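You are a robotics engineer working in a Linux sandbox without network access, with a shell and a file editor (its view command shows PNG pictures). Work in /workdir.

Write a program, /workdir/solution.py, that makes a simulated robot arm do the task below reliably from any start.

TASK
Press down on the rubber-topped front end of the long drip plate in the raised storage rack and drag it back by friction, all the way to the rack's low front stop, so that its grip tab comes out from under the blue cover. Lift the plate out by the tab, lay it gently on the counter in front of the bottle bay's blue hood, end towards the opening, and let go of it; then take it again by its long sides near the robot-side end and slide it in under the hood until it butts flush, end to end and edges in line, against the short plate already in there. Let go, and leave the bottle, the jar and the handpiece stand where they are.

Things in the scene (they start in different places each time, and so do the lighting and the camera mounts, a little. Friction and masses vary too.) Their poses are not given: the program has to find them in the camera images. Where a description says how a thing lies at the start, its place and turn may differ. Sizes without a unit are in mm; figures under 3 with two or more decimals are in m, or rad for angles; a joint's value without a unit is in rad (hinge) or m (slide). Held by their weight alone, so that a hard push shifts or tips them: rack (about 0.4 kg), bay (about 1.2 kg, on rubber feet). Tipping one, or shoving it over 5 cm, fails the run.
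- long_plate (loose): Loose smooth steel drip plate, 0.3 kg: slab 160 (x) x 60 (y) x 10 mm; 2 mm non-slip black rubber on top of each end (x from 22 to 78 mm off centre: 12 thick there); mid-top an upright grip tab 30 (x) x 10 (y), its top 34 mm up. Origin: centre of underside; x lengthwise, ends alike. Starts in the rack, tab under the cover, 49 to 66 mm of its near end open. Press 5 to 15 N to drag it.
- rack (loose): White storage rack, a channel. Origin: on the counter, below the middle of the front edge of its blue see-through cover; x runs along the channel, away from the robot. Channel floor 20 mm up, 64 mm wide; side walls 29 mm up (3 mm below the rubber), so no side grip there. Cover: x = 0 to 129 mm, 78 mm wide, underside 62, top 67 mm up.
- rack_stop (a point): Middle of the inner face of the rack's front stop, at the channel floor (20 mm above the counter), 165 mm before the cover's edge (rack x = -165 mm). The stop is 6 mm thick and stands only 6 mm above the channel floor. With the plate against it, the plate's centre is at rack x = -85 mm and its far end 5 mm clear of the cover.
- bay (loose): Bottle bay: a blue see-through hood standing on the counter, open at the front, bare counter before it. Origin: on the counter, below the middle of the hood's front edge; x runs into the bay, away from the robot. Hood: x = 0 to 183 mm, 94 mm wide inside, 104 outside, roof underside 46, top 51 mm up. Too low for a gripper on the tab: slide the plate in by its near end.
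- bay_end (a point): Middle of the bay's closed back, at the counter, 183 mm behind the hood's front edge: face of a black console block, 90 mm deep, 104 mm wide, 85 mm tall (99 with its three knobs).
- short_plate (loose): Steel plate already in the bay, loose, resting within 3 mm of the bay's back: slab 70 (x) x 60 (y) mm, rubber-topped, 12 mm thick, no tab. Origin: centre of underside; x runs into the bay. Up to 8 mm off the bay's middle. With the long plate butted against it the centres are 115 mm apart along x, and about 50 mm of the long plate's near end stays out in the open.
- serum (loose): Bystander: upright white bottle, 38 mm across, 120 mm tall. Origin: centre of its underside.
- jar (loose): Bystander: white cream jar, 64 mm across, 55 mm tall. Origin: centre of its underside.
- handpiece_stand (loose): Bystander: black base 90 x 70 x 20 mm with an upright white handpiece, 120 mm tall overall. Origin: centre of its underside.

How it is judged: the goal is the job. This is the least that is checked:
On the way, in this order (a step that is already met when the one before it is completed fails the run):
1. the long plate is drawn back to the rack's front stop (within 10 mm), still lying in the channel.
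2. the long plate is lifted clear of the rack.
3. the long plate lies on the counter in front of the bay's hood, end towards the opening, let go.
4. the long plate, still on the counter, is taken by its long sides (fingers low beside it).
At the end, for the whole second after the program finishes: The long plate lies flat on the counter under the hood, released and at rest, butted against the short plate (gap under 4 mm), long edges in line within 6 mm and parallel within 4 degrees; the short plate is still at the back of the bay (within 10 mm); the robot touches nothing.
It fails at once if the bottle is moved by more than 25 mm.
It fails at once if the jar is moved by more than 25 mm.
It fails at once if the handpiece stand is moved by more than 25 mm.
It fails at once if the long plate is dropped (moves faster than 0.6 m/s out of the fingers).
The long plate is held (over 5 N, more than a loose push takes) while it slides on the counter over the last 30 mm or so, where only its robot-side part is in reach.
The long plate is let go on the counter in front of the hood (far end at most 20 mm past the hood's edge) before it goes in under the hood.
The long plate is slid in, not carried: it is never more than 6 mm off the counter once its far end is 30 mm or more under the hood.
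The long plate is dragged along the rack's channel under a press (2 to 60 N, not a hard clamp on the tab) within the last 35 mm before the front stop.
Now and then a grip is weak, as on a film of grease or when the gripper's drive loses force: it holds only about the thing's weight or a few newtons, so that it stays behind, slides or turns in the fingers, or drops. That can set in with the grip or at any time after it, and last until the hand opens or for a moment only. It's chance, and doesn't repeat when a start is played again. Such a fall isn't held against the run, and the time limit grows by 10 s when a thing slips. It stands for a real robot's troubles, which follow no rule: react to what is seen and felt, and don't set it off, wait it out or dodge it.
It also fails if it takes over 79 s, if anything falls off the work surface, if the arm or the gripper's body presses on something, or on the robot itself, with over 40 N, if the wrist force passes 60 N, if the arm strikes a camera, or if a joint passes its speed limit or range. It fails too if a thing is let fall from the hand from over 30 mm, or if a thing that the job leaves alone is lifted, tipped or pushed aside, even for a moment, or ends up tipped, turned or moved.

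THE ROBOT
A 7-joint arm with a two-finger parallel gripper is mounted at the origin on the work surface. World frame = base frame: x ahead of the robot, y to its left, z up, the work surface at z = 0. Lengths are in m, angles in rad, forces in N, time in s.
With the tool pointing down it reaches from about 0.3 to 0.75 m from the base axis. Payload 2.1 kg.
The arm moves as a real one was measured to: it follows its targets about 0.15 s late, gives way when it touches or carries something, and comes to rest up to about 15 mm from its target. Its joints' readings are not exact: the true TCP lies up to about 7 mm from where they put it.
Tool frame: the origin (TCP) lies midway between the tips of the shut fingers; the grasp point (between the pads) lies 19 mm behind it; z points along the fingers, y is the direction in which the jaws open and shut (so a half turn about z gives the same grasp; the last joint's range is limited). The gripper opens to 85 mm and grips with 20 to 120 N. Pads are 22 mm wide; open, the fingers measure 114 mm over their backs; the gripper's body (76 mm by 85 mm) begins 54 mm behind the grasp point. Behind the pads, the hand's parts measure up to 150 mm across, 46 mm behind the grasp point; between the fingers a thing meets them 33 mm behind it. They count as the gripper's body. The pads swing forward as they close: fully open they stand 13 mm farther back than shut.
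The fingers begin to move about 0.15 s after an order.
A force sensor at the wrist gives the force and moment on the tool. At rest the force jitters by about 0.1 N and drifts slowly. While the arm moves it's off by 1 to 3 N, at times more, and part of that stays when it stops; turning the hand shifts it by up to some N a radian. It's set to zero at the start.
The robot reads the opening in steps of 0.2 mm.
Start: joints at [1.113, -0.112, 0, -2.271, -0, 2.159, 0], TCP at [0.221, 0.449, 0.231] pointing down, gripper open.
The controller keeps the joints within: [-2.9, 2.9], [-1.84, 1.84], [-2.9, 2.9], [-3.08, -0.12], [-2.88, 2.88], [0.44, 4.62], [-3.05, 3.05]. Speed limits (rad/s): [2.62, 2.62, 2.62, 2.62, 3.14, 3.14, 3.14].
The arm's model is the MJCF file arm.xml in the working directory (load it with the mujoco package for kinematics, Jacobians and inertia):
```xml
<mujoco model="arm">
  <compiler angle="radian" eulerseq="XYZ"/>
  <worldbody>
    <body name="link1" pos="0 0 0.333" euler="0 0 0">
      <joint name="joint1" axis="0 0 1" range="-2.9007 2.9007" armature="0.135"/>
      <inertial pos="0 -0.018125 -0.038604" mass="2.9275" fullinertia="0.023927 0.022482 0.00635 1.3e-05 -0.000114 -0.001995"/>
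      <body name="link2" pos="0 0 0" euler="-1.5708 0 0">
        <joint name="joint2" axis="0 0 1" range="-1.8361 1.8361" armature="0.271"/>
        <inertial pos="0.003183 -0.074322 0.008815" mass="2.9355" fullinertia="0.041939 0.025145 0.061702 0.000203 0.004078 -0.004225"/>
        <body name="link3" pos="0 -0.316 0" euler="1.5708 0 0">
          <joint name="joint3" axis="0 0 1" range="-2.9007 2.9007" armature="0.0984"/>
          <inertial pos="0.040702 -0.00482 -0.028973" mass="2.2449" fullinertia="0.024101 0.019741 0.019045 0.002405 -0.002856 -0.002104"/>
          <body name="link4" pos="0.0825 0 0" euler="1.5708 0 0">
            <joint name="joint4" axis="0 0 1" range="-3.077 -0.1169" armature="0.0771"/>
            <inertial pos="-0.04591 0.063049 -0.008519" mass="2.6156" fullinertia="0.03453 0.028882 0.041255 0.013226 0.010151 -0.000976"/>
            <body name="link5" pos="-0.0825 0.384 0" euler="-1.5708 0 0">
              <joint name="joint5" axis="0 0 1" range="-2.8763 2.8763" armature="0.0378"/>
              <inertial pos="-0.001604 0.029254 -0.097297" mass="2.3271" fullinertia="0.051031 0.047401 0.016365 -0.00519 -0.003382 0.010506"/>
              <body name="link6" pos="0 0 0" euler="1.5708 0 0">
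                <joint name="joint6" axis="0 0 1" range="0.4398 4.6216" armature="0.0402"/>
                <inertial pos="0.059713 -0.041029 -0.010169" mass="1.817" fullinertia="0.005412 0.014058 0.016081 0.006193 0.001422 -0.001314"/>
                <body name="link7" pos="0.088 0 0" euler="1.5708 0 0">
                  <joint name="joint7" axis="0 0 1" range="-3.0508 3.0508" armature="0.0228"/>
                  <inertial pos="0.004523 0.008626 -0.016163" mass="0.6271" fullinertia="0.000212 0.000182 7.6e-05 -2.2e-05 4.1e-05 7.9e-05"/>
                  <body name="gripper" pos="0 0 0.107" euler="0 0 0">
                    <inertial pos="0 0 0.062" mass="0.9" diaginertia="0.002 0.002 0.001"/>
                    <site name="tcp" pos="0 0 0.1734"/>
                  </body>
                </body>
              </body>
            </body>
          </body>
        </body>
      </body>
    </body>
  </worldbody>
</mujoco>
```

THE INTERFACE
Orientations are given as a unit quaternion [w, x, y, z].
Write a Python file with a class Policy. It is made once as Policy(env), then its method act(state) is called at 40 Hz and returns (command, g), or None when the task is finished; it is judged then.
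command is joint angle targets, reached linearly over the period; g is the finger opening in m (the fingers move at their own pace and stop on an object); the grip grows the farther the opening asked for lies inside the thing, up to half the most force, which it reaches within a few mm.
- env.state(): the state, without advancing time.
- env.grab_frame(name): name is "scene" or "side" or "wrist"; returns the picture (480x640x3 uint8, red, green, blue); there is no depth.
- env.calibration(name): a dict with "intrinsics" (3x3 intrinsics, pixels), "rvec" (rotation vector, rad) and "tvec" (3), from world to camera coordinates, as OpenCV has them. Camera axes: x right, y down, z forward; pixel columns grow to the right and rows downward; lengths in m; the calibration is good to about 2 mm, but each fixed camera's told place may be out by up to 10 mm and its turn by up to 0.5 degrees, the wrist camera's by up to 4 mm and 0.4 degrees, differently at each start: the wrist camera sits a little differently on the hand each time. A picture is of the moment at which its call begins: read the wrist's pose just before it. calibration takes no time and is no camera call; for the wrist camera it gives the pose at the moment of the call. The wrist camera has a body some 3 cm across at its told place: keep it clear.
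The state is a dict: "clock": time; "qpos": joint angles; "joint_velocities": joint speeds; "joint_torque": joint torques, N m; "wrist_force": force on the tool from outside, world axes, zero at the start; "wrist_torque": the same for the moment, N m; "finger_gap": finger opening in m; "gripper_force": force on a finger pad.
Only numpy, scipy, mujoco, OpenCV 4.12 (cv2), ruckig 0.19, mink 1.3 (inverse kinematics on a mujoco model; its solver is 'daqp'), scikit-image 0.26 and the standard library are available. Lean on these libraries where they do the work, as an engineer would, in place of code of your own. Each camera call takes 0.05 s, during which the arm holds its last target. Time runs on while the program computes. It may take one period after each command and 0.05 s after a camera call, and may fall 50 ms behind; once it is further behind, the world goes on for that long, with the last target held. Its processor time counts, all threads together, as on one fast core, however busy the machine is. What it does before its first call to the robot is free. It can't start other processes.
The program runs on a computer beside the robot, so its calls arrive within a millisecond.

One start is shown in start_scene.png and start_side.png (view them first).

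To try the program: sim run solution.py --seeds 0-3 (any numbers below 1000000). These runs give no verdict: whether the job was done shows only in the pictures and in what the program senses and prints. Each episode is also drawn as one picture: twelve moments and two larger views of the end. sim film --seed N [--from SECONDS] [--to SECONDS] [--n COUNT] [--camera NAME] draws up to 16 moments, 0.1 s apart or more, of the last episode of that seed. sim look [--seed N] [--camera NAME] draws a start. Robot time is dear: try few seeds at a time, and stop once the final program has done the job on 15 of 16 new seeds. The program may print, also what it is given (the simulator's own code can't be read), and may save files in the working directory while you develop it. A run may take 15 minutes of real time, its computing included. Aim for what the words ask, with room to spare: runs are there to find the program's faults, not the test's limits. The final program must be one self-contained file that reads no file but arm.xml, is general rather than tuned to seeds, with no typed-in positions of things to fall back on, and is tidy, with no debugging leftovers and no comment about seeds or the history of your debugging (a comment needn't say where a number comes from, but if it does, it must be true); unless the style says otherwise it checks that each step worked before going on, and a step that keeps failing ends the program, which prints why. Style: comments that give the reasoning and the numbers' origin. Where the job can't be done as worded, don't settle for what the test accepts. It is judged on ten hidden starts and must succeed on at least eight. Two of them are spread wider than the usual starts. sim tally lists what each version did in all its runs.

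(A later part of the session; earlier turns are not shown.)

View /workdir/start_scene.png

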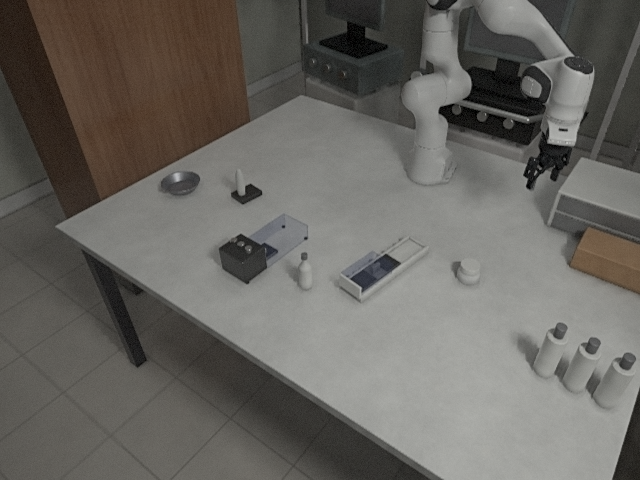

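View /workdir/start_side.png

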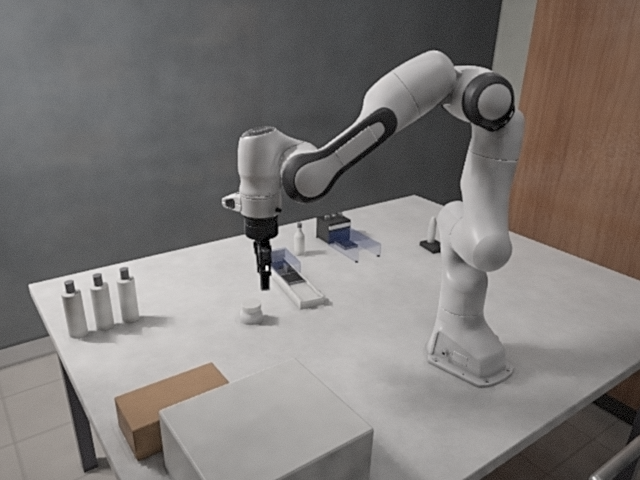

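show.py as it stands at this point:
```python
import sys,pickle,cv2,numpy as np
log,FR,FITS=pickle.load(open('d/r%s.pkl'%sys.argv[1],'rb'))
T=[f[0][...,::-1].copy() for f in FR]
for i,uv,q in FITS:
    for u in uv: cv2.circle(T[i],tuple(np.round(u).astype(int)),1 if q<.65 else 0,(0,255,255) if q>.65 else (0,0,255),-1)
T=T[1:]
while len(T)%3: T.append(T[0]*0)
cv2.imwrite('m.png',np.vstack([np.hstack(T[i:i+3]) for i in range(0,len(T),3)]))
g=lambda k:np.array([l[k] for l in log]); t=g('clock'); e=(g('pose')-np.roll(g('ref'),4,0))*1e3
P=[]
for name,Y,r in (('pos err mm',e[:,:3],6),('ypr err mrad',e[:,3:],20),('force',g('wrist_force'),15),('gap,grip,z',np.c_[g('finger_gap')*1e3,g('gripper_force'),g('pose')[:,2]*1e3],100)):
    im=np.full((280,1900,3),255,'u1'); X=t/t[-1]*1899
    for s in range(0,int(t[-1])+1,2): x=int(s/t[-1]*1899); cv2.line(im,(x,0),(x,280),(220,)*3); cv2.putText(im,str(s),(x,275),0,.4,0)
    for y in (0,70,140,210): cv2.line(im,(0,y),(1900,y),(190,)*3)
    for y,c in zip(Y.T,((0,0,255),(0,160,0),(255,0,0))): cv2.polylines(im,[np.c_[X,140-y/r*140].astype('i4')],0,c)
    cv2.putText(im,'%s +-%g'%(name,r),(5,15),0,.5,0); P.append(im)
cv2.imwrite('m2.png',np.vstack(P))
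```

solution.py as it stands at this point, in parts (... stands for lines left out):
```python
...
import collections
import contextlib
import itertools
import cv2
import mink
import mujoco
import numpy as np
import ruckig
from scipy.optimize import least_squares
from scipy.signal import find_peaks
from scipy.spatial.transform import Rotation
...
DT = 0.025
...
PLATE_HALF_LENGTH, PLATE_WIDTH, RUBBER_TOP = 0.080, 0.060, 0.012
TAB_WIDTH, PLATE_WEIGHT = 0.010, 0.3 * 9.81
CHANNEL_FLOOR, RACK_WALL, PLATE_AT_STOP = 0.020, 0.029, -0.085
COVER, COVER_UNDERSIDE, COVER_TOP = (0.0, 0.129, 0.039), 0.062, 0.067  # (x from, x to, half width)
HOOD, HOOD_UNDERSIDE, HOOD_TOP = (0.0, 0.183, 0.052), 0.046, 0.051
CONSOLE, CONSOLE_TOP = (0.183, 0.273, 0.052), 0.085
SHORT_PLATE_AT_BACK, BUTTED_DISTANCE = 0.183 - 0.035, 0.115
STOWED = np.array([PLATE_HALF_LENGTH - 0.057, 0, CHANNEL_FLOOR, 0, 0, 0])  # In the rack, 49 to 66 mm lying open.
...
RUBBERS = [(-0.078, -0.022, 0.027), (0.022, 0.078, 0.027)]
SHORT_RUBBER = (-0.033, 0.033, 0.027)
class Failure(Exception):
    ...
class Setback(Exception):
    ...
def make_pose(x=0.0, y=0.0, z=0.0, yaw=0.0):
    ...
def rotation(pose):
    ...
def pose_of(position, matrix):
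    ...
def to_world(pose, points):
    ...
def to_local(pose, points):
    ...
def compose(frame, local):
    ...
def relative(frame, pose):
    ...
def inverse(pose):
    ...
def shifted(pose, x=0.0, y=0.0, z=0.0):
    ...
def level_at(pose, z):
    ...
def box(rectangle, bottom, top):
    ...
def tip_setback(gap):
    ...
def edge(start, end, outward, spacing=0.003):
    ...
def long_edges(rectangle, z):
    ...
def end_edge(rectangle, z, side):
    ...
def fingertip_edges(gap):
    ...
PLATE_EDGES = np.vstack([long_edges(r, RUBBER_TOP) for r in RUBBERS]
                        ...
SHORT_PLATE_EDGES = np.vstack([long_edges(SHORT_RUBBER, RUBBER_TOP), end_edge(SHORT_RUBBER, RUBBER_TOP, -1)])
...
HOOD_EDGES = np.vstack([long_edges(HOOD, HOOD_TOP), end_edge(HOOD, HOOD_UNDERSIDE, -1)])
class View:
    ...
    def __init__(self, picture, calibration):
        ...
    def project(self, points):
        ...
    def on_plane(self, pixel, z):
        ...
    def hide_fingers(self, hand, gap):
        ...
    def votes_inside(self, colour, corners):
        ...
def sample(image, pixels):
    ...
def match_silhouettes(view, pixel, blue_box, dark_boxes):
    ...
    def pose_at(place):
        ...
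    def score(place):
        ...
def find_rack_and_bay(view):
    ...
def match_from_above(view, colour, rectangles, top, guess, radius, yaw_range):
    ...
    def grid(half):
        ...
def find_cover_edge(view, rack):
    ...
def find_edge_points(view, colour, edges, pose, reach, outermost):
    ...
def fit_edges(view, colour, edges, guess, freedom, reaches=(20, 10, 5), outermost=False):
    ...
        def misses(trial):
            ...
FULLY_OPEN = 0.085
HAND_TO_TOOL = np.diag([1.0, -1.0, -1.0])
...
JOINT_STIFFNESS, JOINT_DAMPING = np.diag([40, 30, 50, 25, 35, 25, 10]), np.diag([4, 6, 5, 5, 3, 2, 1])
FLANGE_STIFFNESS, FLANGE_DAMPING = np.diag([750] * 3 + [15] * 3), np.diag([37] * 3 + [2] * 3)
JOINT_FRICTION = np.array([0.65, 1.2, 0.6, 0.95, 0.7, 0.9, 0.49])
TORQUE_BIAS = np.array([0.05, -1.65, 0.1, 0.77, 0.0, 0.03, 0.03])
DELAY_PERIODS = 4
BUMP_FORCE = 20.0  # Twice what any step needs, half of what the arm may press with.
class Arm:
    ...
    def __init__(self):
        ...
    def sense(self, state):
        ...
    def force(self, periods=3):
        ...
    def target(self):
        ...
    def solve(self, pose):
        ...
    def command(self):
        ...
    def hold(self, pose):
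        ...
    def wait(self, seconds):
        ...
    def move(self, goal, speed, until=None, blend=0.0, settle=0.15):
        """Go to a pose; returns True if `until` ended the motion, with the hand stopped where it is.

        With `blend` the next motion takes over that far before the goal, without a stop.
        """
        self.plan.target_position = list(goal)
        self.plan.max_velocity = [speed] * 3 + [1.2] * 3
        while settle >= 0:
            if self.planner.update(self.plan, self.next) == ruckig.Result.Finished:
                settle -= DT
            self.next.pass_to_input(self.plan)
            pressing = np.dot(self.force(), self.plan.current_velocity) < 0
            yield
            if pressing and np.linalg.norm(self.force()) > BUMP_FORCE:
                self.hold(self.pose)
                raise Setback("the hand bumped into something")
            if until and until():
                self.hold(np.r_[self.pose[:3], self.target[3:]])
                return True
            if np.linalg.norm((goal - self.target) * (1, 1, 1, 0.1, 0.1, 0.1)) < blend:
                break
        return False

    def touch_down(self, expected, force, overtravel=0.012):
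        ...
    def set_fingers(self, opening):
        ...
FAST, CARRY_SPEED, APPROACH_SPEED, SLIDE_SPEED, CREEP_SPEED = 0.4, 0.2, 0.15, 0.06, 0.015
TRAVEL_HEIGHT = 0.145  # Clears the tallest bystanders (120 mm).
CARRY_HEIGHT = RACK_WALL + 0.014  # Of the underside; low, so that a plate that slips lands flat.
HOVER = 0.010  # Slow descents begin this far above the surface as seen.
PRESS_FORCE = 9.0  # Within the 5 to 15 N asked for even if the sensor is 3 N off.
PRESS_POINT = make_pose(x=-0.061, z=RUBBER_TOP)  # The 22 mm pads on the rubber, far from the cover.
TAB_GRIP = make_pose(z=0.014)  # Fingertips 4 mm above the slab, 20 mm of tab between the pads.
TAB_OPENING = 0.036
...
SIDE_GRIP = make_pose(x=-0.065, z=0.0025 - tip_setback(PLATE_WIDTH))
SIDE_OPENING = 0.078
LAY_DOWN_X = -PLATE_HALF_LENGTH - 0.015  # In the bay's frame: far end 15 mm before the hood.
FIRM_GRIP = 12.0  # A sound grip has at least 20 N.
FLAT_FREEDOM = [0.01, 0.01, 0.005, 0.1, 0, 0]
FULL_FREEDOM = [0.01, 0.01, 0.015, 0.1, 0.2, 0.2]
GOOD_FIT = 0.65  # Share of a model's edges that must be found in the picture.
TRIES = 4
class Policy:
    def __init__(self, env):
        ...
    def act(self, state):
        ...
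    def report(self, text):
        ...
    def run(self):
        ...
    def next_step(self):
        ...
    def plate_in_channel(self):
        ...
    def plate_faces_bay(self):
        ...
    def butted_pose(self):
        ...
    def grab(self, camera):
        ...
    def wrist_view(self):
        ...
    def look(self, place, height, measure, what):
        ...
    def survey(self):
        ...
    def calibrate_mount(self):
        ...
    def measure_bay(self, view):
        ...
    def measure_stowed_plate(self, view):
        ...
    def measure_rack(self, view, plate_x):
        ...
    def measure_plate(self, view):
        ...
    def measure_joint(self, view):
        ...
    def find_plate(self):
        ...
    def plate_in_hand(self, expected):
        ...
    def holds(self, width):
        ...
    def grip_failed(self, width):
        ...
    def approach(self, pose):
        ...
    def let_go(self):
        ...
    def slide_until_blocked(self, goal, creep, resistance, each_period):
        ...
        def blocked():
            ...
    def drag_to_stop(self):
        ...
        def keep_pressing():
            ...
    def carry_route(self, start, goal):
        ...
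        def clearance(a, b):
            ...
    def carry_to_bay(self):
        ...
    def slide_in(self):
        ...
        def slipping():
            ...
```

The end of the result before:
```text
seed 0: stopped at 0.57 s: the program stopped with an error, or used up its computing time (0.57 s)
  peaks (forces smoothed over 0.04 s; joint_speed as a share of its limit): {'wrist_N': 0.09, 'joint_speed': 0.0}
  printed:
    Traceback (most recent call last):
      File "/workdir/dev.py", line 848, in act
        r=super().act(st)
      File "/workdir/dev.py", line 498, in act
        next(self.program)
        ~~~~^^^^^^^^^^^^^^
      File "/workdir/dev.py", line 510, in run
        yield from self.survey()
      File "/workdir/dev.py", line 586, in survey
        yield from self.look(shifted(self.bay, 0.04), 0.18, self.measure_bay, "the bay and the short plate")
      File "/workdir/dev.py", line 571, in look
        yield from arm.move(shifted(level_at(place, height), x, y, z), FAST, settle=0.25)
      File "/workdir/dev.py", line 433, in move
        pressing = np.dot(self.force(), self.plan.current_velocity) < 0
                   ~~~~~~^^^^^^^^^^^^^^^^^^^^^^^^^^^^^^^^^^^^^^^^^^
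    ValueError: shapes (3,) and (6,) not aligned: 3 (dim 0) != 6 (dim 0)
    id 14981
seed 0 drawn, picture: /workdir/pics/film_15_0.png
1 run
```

```bash
cd /workdir; rm b_arm.py c_task.py; sed -i 's/self.plan.current_velocity) < 0/self.plan.current_velocity[:3]) < 0/' solution.py; cat solution.py dev_tail.py > dev.py; sim run dev.py --seeds 0; python show.py 14981
```

View /workdir/m.png

View /workdir/m2.png

```text
seed 0: ran (31.3 s)
  peaks (forces smoothed over 0.04 s; joint_speed as a share of its limit): {'wrist_N': 10.45, 'joint_speed': 0.43}
  printed:
    id 14981
       rack [ 656.   154.5    2.5 -218.5] inrack [32.5] plate [ 687.7  147.5   22.5 -218.5    0.     0. ] vs goal [  65.9  200.2   19.9 -297.2] short [144.3   2.8   0.   13.8]
      4.1 s  drag to stop, try 1
       touch [-0.2  0.1 -0.3  1.1  1.  -0.1]
       rack [ 632.8  160.8    0.  -226.4] inrack [-62.9] plate [ 571.4  174.9   20.  -226.4    0.     0. ] vs goal [ -47.8  236.7   17.5 -305.1] short [144.3   2.8   0.   13.8]
     11.8 s  drag to stop, try 2
       touch [-0.1 -0.8  1.6  0.   0.6 -0.6]
       rack [ 608.4  166.5   -0.3 -230.3] inrack [-63.1] plate [ 547.   180.9   19.7 -230.3    0.     0. ] vs goal [ -71.8  244.6   17.2 -308.9] short [144.3   2.8   0.   13.8]
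     17.8 s  drag to stop, try 3
       touch [-0.1 -0.8  1.8 -0.   0.6 -0.6]
       rack [ 584.1  172.4   -0.4 -234.2] inrack [-63.2] plate [ 522.6  187.1   19.6 -234.2    0.     0. ] vs goal [ -95.6  252.6   17.  -312.9] short [144.3   2.8   0.   13.8]
     23.9 s  drag to stop, try 4
       touch [-0.1 -0.8  1.9 -0.   0.6 -0.5]
       rack [ 559.8  178.2   -0.5 -237.8] inrack [-63.2] plate [ 498.3  193.1   19.5 -237.8    0.     0. ] vs goal [-119.3  260.6   17.  -316.5] short [144.3   2.8   0.   13.8]
     29.9 s  giving up: 'drag to stop' has not worked in 4 tries
       mount [4.  1.4 1.8] bay [608.5 -60.4   2.6  64.9] q 1:1.00 2:0.98 2:1.00 3:0.96 4:0.88 5:0.89 6:0.88 7:0.89
seed 0 drawn, picture: /workdir/pics/film_16_0.png
1 run
```

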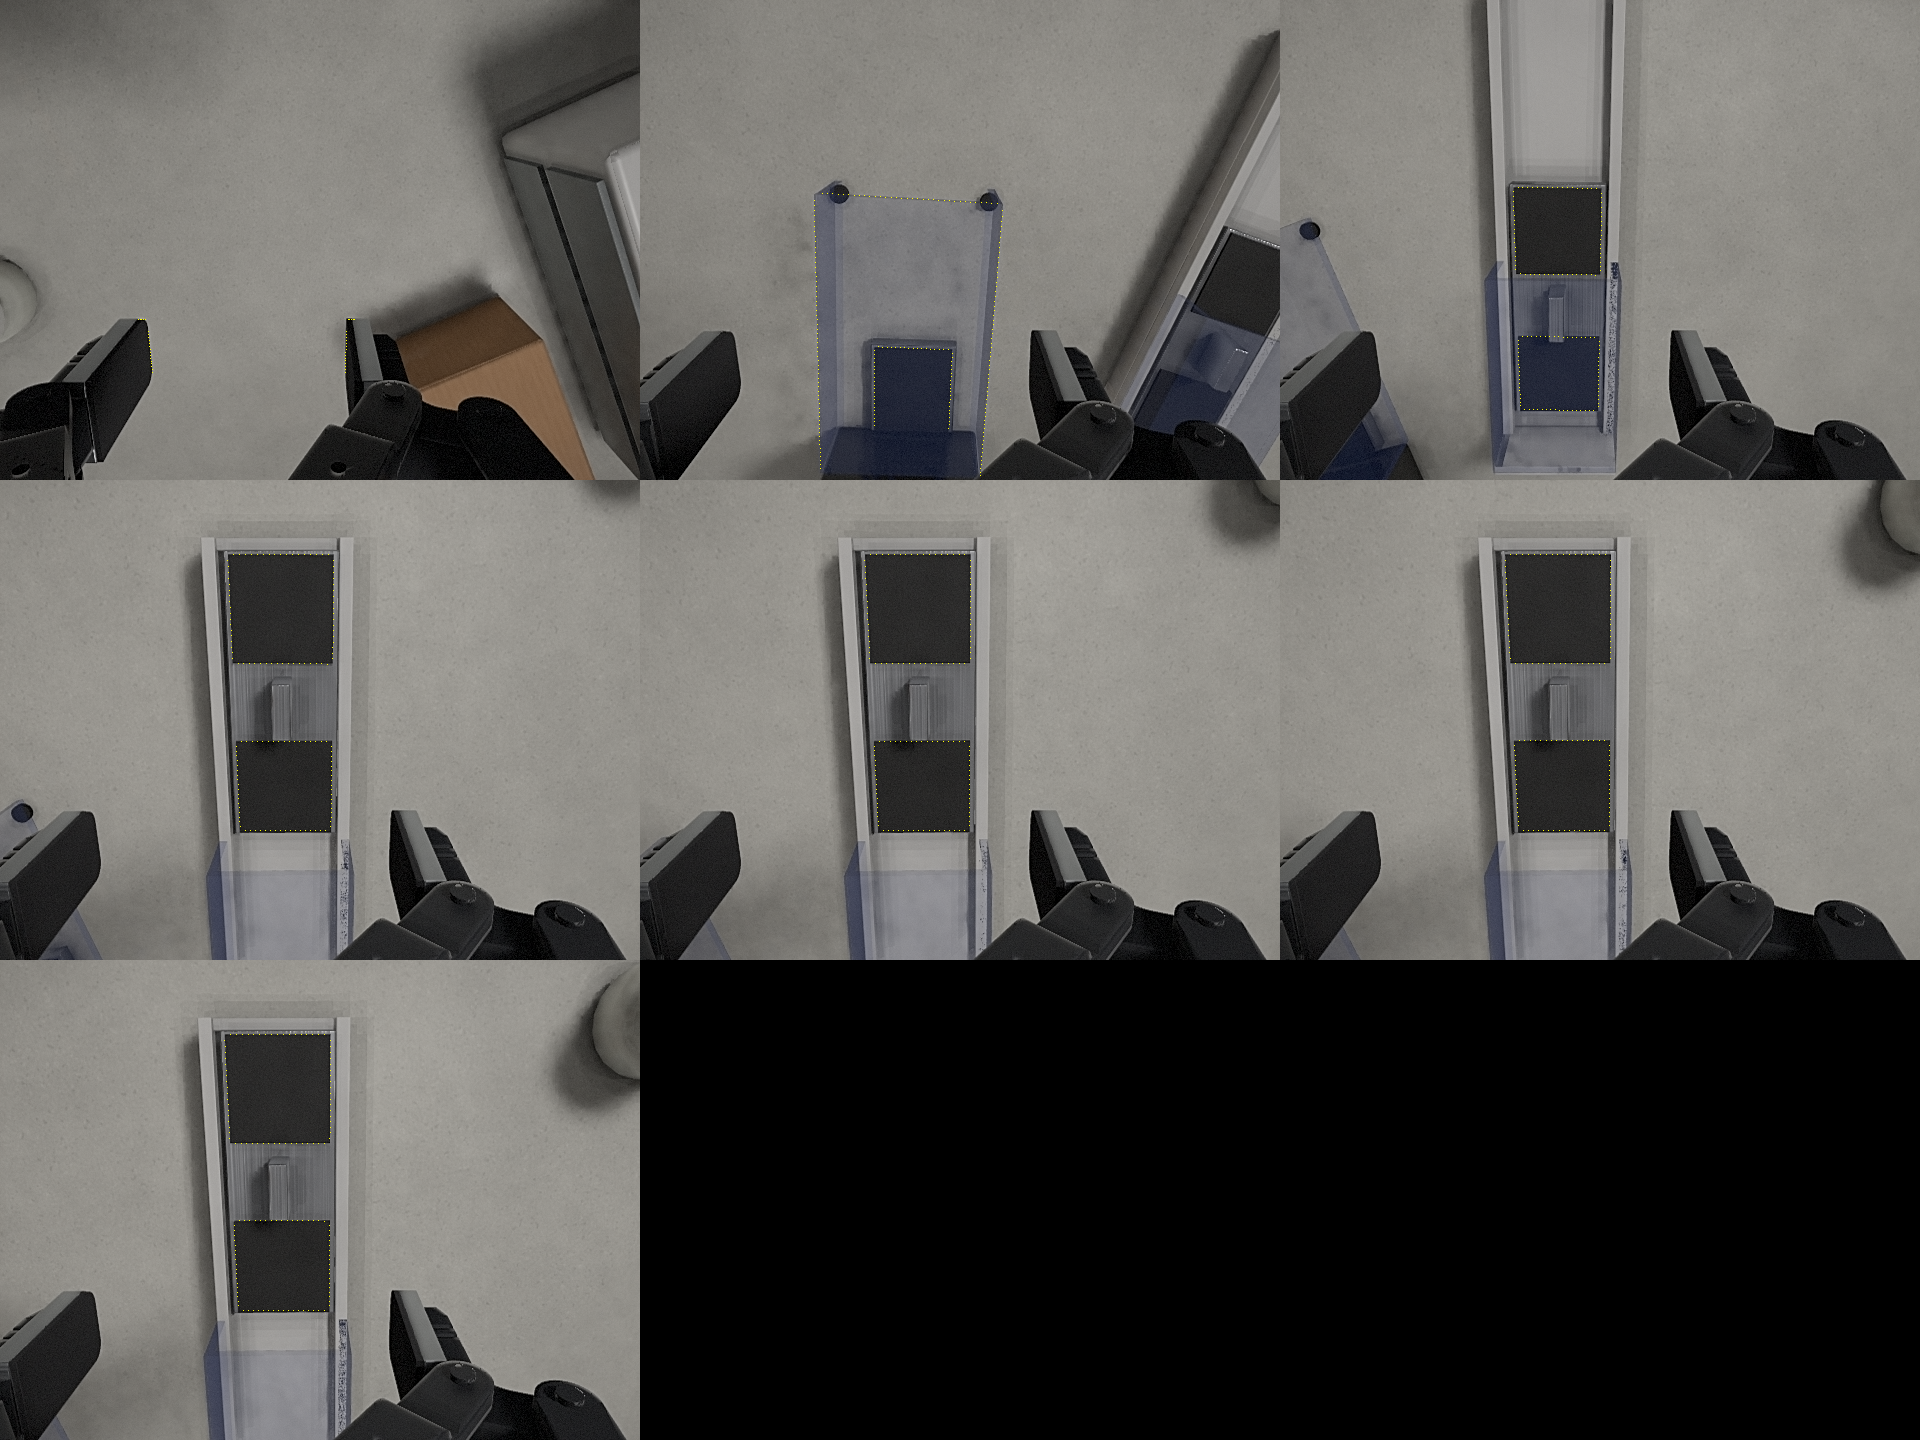

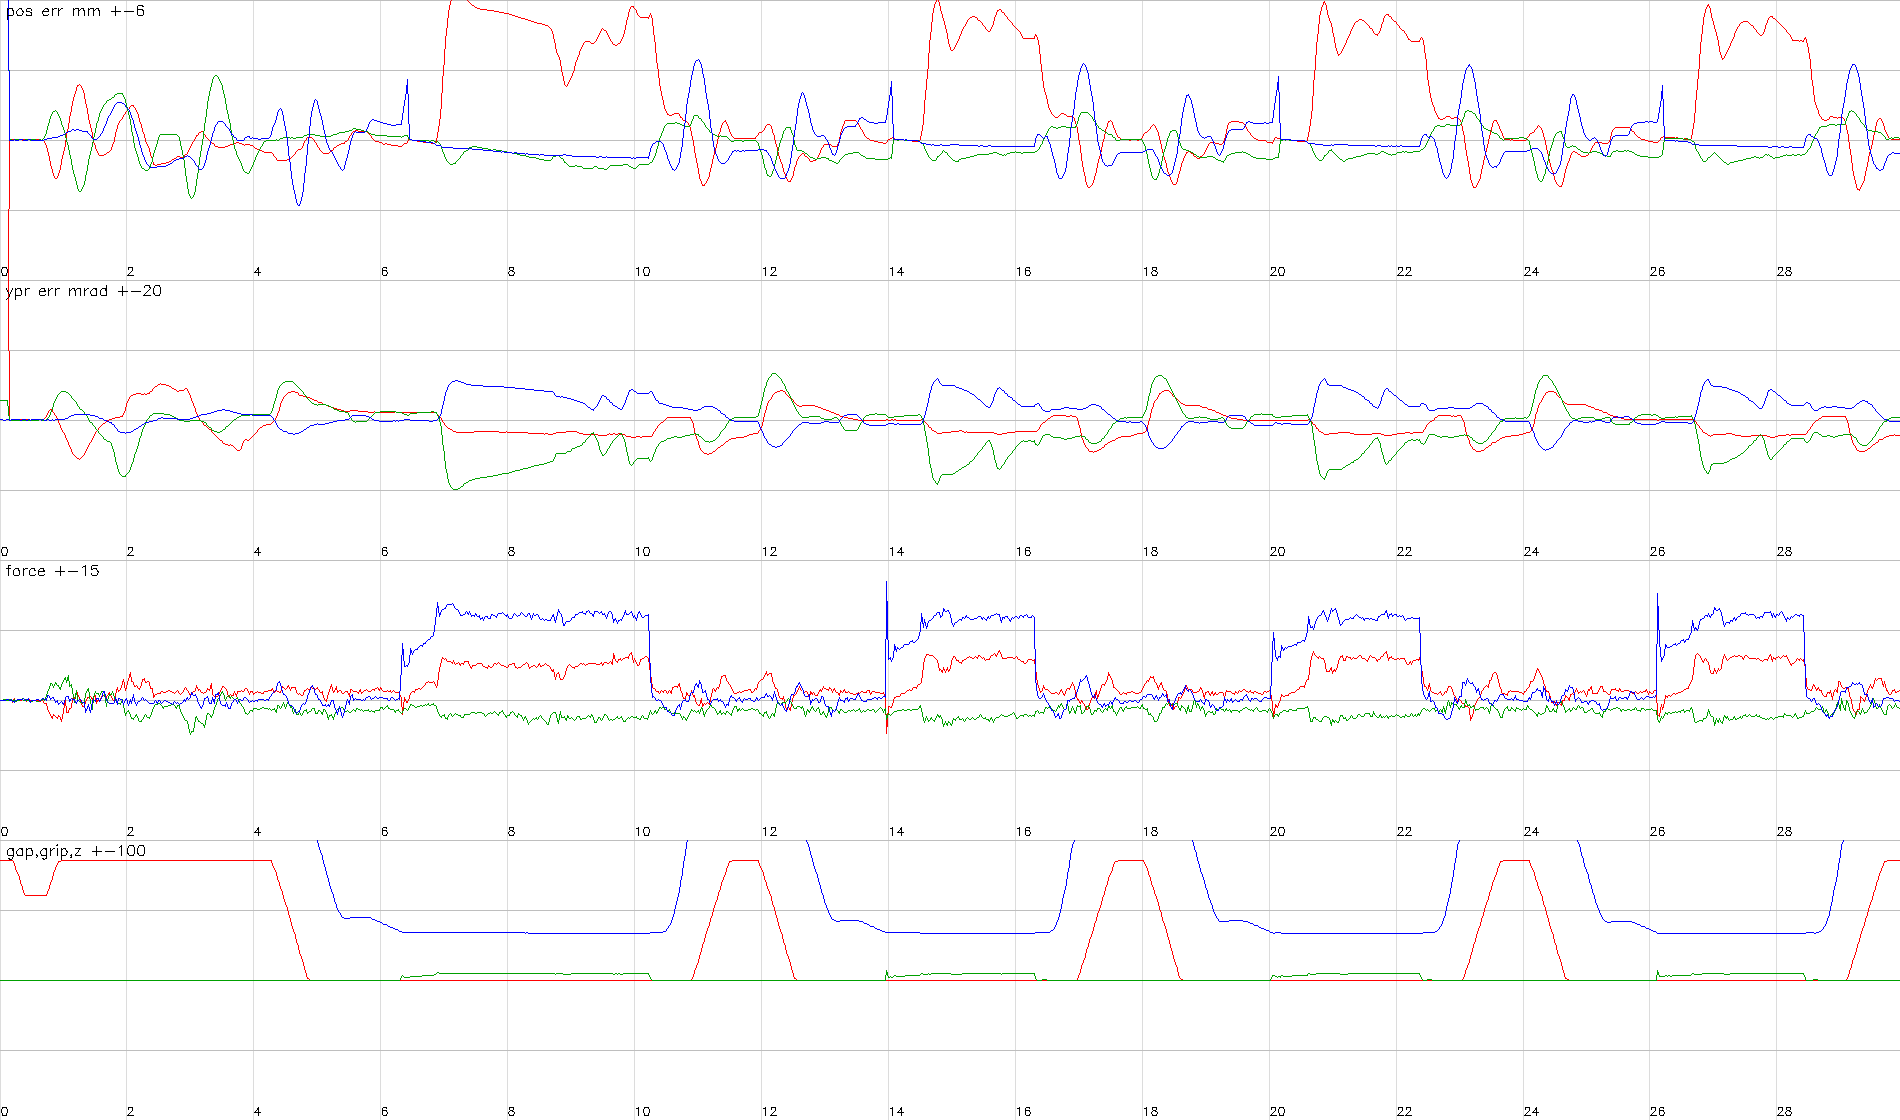

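```bash
cd /workdir; cat > v5.py <<'E'
from solution import *
import pickle,sys,glob
items=[]
for f,r in (('d/p1_6210.pkl',make_pose(.617,-.0856,.003,.152)),):
    for i in (3,4): pic,c,st=pickle.load(open(f,'rb'))[1][i]; items.append((pic,View(pic,c),r))
log,FR,_=pickle.load(open('d/r14981.pkl','rb'))
for i,r in ((3,make_pose(.656,.1545,.0025,-.2185)),(4,shifted(make_pose(.5714,.1749,0,-.2264),.085))):
    pic,c,st,h,m=FR[i]; v=View(pic,c); v.eye-=rotation(h)@m['mount']; items.append((pic,v,r))
np.set_printoptions(precision=0,suppress=True,linewidth=250)
for pic,v,r in items:
    xs=np.arange(-.03,.03,.0015); x,y=np.meshgrid(xs,np.linspace(-.022,.022,40))
    P=sample(cv2.GaussianBlur(pic.astype('f4'),(0,0),1.2),v.project(to_world(r,np.dstack([x,y,x*0+.062]))))
    y_=P[...,:2].mean(2); print(y_.mean(0).astype(int)); print((P[...,2]-y_).mean(0).round().astype(int)); print((np.log((P[...,2]+40)/(y_+40)).mean(0)*1000).astype(int)); print()
E
python v5.py
```

```text
[41 41 41 41 41 40 40 39 41 78 95 94 96 93 89 88 88 87 90 92 86 78 81 81 80 79 79 80 79 79 79 79 77 76 73 55 47 41 36 36]
[ 0  0  0  0  0  0  0  0  1  2  3  3  4  4  4  3  3  3  3  4  7 11 13 14 14 14 14 14 14 14 14 14 14 14 15 17 19 20 20 20]
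[ -6  -5  -5  -5  -5  -5  -4  -2   7  17  22  24  25  26  27  26  25  25  25  31  57  92 104 107 108 109 109 109 110 110 109 110 112 116 128 174 207 221 239 238]

[43 43 43 42 43 86 91 89 88 83 82 81 80 78 76 75 75 79 78 78 75 70 69 71 70 70 69 67 66 57 45 46 46 47 47 45 39 39 39 39]
[-1 -1 -1 -1  0  2  2  3  3  3  3  3  3  3  3  3  2  3  2  3  6 10 13 14 14 14 15 15 15 17 19 19 19 19 18 19 19 19 19 19]
[ -8  -7  -8  -8   1  13  18  19  20  22  22  22  22  23  23  22  22  21  21  23  49  92 110 117 122 123 126 130 135 166 215 213 211 207 203 207 224 226 225 223]

[38 38 38 38 38 38 38 38 38 38 38 38 38 38 38 38 37 37 36 36 73 87 77 83 83 81 80 79 77 78 80 78 78 78 78 78 79 79 79 80]
[-1 -1 -1 -1 -1 -1 -1 -1 -1 -1 -1 -1 -1 -1 -1 -1 -1 -1  0  0  2  6 10 12 13 13 13 13 13 13 13 13 13 13 13 13 13 13 13 13]
[ -8  -9  -9  -9  -9  -9  -9  -8  -8  -9 -10 -10  -8  -8  -8  -8  -8  -7  -5   2  17  43  81  94  97 101 103 105 107 105 102 103 104 105 105 104 103 102 102 102]

[ 39  39  39  39  37  58 132 139 140 146 148 148 149 153 153 154 154 154 154 154 151 138 136 139 139 139 140 140 140 140 140 141 140 141 140 140 140 139 139 139]
[-1 -1 -1 -1 -1 -1 -2 -3 -3 -3 -3 -3 -3 -3 -3 -3 -3 -3 -3 -3 -1  2  4  5  5  5  5  5  5  5  5  5  5  5  5  5  5  5  5  5]
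[ -9 -10 -10  -9  -9 -10 -11 -15 -16 -15 -15 -15 -15 -15 -15 -15 -15 -15 -15 -13  -4  10  21  25  26  26  26  26  26  26  26  26  26  26  26  26  26  25  25  25]
```

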